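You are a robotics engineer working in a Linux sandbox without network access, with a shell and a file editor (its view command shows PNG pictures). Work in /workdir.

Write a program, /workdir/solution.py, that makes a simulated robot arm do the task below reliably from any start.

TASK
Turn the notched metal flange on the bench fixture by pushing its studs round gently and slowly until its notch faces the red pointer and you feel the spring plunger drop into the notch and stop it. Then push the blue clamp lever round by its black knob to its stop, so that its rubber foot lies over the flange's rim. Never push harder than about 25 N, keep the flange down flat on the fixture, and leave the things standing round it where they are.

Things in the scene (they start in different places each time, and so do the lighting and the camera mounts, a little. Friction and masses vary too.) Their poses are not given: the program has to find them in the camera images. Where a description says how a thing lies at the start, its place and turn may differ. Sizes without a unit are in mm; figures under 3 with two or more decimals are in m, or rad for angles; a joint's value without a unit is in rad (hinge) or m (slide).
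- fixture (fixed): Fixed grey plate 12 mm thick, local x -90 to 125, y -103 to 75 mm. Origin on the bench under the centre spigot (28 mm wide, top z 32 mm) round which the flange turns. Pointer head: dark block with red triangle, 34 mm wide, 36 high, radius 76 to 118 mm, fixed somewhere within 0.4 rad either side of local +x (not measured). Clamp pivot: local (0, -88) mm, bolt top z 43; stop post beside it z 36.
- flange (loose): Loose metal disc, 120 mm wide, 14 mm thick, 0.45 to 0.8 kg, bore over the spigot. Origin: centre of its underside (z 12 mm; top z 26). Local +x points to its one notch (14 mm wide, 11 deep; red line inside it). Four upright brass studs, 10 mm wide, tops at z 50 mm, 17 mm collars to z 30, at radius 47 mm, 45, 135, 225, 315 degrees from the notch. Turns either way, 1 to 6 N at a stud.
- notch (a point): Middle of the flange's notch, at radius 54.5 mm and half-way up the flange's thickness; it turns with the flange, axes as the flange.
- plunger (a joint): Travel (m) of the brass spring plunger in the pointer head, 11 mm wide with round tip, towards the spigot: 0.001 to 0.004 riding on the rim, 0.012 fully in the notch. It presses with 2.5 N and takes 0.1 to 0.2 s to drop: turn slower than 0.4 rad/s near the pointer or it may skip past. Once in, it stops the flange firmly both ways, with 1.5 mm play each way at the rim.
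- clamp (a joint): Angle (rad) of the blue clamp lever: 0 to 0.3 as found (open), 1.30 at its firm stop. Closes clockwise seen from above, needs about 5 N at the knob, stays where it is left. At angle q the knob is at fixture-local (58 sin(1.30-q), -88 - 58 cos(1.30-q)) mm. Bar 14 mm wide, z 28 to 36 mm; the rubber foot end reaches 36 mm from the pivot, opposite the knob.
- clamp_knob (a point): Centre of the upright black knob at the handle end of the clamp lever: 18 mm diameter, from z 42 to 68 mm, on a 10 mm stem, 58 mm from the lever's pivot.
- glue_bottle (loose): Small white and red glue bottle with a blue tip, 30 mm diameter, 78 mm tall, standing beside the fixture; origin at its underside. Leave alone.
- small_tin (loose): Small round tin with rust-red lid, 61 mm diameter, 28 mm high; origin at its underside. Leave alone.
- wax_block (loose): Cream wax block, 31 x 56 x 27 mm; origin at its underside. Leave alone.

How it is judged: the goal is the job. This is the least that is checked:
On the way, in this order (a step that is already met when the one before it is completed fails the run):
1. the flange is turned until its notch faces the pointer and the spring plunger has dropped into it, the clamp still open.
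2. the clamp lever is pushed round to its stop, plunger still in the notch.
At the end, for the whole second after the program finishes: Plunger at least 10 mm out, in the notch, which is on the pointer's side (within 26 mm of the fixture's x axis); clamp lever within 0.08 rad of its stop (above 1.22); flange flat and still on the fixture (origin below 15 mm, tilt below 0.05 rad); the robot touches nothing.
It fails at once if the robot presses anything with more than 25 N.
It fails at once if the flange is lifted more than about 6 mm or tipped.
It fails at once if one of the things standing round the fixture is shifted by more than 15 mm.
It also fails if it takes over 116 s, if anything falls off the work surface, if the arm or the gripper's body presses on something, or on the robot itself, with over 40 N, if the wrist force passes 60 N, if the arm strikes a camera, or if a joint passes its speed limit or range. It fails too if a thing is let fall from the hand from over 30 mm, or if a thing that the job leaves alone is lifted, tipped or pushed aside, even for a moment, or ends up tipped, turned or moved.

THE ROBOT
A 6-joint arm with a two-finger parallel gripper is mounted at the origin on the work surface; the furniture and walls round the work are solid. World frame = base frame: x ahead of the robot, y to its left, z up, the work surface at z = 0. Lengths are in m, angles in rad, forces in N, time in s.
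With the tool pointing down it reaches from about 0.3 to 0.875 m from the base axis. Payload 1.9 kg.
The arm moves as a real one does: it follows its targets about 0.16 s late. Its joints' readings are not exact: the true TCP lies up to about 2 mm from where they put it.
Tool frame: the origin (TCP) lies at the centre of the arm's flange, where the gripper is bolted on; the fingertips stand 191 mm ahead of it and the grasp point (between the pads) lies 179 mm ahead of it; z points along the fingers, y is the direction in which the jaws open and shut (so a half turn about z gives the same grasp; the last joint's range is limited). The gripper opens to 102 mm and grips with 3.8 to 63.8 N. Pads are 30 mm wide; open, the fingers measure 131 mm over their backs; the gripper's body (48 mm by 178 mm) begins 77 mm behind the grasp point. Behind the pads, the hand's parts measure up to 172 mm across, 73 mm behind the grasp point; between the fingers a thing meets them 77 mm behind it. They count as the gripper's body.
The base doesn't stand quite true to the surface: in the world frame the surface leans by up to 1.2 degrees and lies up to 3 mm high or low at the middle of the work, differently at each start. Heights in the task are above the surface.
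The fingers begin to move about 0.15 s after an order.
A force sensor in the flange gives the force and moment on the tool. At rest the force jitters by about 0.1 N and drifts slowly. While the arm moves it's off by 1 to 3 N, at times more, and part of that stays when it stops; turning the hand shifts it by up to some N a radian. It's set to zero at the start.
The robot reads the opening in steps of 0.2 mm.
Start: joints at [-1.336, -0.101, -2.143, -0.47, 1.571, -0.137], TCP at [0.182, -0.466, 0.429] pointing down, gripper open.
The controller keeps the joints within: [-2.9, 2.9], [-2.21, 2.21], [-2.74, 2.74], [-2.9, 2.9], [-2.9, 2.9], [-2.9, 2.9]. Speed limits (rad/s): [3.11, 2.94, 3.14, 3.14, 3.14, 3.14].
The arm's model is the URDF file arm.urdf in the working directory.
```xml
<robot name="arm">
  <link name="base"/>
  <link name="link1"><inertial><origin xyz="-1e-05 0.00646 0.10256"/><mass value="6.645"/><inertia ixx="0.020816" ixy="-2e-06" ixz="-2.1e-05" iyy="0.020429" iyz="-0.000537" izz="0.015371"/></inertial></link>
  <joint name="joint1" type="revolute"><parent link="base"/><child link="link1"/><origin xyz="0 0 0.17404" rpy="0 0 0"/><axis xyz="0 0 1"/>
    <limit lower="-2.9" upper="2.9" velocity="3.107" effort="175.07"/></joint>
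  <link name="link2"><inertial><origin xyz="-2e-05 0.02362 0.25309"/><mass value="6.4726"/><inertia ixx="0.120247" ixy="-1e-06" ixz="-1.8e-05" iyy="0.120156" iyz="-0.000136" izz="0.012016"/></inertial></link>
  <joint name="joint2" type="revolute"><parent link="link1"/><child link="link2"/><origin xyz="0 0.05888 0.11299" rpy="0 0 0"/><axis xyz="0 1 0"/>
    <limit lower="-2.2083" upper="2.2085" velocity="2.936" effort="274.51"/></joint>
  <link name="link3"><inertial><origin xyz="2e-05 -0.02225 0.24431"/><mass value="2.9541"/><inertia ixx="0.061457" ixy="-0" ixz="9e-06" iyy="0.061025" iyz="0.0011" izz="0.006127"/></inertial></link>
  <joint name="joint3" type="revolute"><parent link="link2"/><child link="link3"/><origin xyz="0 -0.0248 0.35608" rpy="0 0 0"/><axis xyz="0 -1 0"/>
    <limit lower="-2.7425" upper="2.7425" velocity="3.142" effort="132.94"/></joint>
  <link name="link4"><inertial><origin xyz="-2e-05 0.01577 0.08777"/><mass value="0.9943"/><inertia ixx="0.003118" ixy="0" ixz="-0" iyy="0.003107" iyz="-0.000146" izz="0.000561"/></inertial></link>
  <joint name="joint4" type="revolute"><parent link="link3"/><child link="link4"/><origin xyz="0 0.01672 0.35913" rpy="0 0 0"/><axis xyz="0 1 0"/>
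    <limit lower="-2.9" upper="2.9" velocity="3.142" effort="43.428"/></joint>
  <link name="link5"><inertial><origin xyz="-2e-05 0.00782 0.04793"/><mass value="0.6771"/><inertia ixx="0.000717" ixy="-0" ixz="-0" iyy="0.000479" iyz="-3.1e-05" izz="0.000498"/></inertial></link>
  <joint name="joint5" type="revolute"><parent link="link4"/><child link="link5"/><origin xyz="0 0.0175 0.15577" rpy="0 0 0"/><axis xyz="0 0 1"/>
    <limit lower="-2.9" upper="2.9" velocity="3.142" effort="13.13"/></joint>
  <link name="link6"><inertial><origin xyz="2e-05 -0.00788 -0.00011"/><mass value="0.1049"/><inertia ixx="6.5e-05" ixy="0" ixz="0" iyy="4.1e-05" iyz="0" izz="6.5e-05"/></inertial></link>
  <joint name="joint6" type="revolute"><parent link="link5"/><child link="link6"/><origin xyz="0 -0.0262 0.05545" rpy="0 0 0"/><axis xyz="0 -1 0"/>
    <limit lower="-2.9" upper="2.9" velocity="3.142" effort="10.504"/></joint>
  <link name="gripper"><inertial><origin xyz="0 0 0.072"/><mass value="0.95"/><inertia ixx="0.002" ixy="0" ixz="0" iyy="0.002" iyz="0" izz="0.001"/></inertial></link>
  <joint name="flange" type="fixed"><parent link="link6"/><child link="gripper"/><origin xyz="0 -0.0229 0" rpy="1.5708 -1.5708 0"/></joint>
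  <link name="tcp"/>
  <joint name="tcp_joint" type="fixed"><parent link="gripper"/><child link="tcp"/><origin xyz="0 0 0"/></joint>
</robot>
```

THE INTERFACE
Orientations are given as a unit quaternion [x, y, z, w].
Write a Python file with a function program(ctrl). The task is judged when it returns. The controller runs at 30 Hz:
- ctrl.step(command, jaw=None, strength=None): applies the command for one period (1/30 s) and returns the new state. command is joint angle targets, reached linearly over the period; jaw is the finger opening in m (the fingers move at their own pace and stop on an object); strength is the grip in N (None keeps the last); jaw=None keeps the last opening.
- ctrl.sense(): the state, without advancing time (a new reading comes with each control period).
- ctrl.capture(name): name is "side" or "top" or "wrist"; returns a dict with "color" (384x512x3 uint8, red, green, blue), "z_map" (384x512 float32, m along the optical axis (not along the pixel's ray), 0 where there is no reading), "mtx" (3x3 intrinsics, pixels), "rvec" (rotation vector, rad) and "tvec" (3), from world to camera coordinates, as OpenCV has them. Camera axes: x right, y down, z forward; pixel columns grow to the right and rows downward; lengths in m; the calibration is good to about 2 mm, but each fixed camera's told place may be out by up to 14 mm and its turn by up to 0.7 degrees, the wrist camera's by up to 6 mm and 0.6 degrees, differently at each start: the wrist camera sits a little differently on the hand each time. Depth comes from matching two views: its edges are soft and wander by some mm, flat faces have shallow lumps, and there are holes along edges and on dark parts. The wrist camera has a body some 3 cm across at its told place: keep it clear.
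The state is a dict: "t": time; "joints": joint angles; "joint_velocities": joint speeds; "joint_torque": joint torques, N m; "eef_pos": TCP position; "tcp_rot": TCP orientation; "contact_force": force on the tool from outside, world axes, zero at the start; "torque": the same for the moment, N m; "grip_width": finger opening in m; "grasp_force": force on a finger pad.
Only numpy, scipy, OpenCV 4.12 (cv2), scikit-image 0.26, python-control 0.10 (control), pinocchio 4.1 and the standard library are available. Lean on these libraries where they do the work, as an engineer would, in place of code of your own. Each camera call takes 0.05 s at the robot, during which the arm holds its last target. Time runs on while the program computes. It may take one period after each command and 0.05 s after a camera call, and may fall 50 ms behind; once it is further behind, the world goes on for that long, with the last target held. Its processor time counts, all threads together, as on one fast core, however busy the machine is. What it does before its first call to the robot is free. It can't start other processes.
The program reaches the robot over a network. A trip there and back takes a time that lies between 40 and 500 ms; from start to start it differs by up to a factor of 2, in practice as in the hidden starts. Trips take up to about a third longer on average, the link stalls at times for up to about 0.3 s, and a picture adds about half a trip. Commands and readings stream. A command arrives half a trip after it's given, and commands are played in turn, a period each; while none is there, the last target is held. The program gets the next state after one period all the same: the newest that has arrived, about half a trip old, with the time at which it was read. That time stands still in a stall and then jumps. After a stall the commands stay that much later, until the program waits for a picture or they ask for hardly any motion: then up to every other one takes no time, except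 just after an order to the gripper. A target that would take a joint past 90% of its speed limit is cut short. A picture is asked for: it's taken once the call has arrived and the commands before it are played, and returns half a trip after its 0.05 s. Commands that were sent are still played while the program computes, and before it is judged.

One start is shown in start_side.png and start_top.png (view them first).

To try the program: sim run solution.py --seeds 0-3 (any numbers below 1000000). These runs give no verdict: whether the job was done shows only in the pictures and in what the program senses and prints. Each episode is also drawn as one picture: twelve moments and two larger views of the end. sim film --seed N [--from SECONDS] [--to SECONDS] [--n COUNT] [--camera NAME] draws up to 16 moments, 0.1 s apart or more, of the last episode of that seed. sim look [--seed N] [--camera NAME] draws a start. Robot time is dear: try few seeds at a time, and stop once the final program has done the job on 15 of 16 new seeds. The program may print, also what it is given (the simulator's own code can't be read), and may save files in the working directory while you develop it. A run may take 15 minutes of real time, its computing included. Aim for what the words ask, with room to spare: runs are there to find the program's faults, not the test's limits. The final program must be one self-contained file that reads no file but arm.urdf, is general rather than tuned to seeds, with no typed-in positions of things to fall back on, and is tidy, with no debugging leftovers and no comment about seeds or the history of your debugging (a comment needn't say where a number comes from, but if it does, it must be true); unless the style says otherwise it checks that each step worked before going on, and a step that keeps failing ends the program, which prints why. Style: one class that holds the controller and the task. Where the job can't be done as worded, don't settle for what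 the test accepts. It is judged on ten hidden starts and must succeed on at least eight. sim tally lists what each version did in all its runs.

View /workdir/start_side.png

View /workdir/start_top.png

```bash
cd /workdir; ls -la; sim --help; sim run --help; sim look --help; sim film --help; nproc; python -V
```

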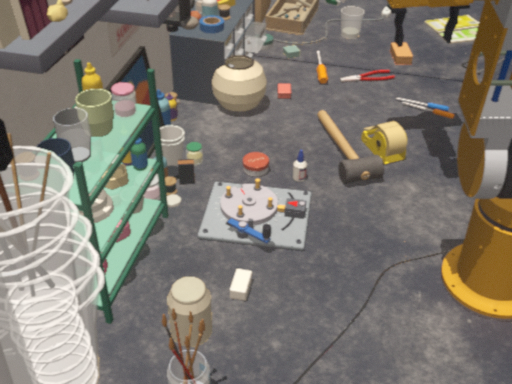

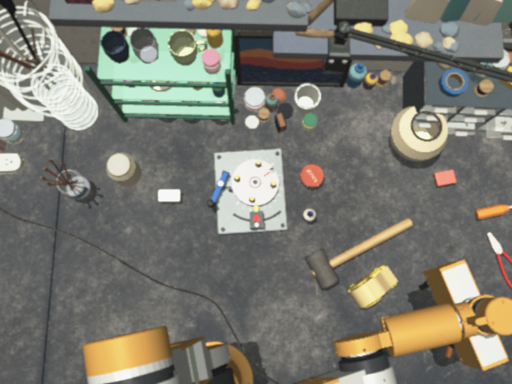

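```text
total 624
drwxr-xr-x  3 agent agent   4096 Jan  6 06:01 .
drwxr-xr-x 23 root  root    4096 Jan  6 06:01 ..
-rw-r--r--  1 agent agent   3049 Jan  1  1970 arm.urdf
drwxr-xr-x  2 agent agent   4096 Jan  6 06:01 pics
-rw-r--r--  1 agent agent 316524 Jan  1  1970 start_side.png
-rw-r--r--  1 agent agent 301046 Jan  1  1970 start_top.png
usage: sim [-h] {run,look,film,tally} ...

positional arguments:
  {run,look,film,tally}

options:
  -h, --help            show this help message and exit
usage: sim run [-h] [--seeds SEEDS] [--film] program

positional arguments:
  program

options:
  -h, --help     show this help message and exit
  --seeds SEEDS
  --film
usage: sim look [-h] [--seed SEED] [--camera CAMERA]

options:
  -h, --help       show this help message and exit
  --seed SEED
  --camera CAMERA
usage: sim film [-h] [--seed SEED] [--from START] [--to STOP] [--n N]
                [--camera CAMERA]

options:
  -h, --help       show this help message and exit
  --seed SEED
  --from START
  --to STOP
  --n N
  --camera CAMERA
4
Python 3.13.15
```

```bash
cd /workdir; for s in 1 2 3; do sim look --seed $s; done; sim look --seed 1 --camera wrist; ls pics; sim tally
```

```text
picture: /workdir/pics/look_1.png
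picture: /workdir/pics/look_2.png
picture: /workdir/pics/look_3.png
picture: /workdir/pics/look_4.png
look_1.png
look_2.png
look_3.png
look_4.png
no runs yet
```

View /workdir/pics/look_1.png

View /workdir/pics/look_2.png

View /workdir/pics/look_3.png

View /workdir/pics/look_4.png

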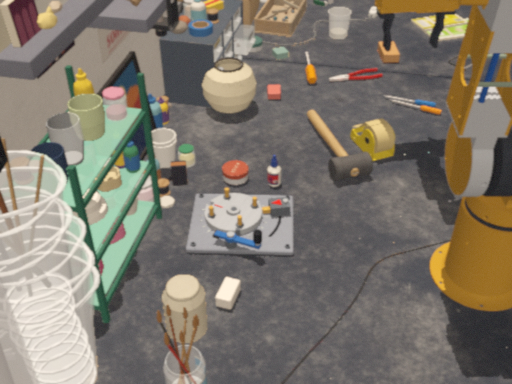

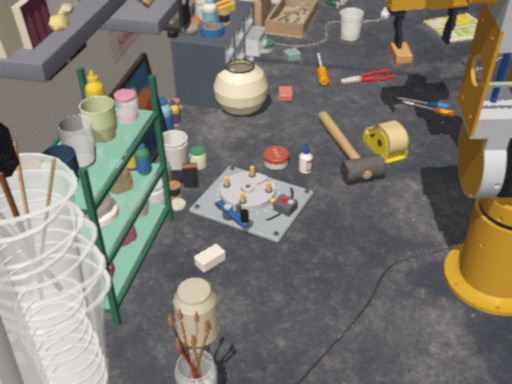

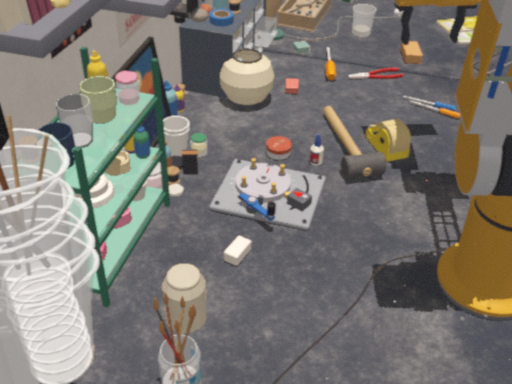

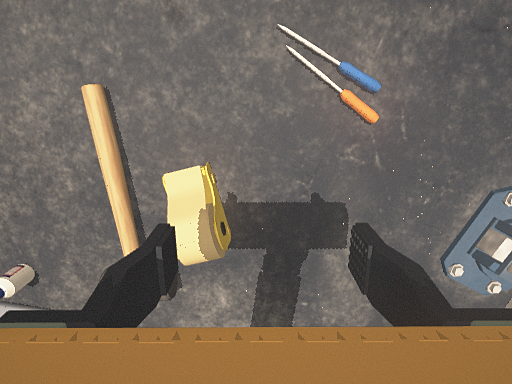

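```bash
cd /workdir; mkdir -p dev; cat > dev/grab.py <<'E'
import pickle, numpy as np
def program(ctrl):
    s=ctrl.sense(); print(s)
    d={n:ctrl.capture(n) for n in ("top","side","wrist")}
    d['s']=ctrl.sense()
    print(d['s']['t'])
    pickle.dump(d,open('/workdir/dev/grab0.pkl','wb'))
E
sim run dev/grab.py --seeds 1; python - <<'E'
import pickle,numpy as np,cv2
from scipy.spatial.transform import Rotation as R
np.set_printoptions(precision=4,suppress=True)
d=pickle.load(open('/workdir/dev/grab0.pkl','rb'))
for n in ('top','side','wrist'):
    c=d[n]; Rm=R.from_rotvec(np.ravel(c['rvec'])).as_matrix(); p=-Rm.T@np.ravel(c['tvec'])
    print(n,c['mtx'],p,Rm.T,sep='\n')
Rt=R.from_quat(d['s']['tcp_rot']).as_matrix(); print(Rt); print(Rt.T@(p-d['s']['eef_pos']), Rt.T@Rm.T)
E
```

```text
seed 1: ran (2.7 s)
  peaks (forces smoothed over 0.04 s; joint_speed as a share of its limit): {'wrist_N': 0.03, 'joint_speed': 0.0}
  printed:
    {'t': 0.0, 'joints': array([-1.33600432, -0.10089645, -2.14341481, -0.4698017 ,  1.57079822,
           -0.13699417]), 'joint_velocities': array([-0.00030651,  0.00031968, -0.00138444, -0.00029881,  0.0016538 ,
            0.00154083]), 'joint_torque': array([ 2.50553275e-01, -1.56081017e+01,  1.93246597e+01, -4.50709172e+00,
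            2.32512222e-02,  9.20859331e-03]), 'eef_pos': array([ 0.18162222, -0.46569199,  0.42859737]), 'tcp_rot': array([ 8.25614587e-01, -5.64233668e-01, -7.10678141e-04, -6.45643281e-04]), 'contact_force': array([0., 0., 0.]), 'torque': array([0.01212199, 0.00808086, 0.0045677 ]), 'grasp_force': 0.0, 'grip_width': 0.101893}
    1.2583
1 run
top
[[533.3995   0.     255.0567]
 [  0.     533.3995 187.2837]
 [  0.       0.       1.    ]]
[ 0.2736 -0.0851  1.3532]
[[-0.0188 -0.9905  0.136 ]
 [-0.9998  0.0186 -0.0025]
 [-0.     -0.136  -0.9907]]
side
[[633.9615   0.     253.7613]
 [  0.     633.9615 183.4965]
 [  0.       0.       1.    ]]
[0.2508 0.9205 0.8924]
[[-0.9772 -0.1422  0.1579]
 [-0.212   0.6042 -0.7681]
 [ 0.0138 -0.784  -0.6206]]
wrist
[[316.2799   0.     256.4707]
 [  0.     316.2799 188.7043]
 [  0.       0.       1.    ]]
[ 0.2196 -0.5416  0.4064]
[[-0.9317 -0.3476 -0.1057]
 [-0.3633  0.892   0.2689]
 [ 0.0008  0.289  -0.9573]]
[[ 0.3633 -0.9317 -0.0004]
 [-0.9317 -0.3633  0.0019]
 [-0.0019 -0.0003 -1.    ]]
[ 0.0845 -0.0078  0.022 ] [[ 0.     -0.9579 -0.2871]
 [ 1.     -0.0003  0.001 ]
 [-0.0011 -0.2871  0.9579]]
```

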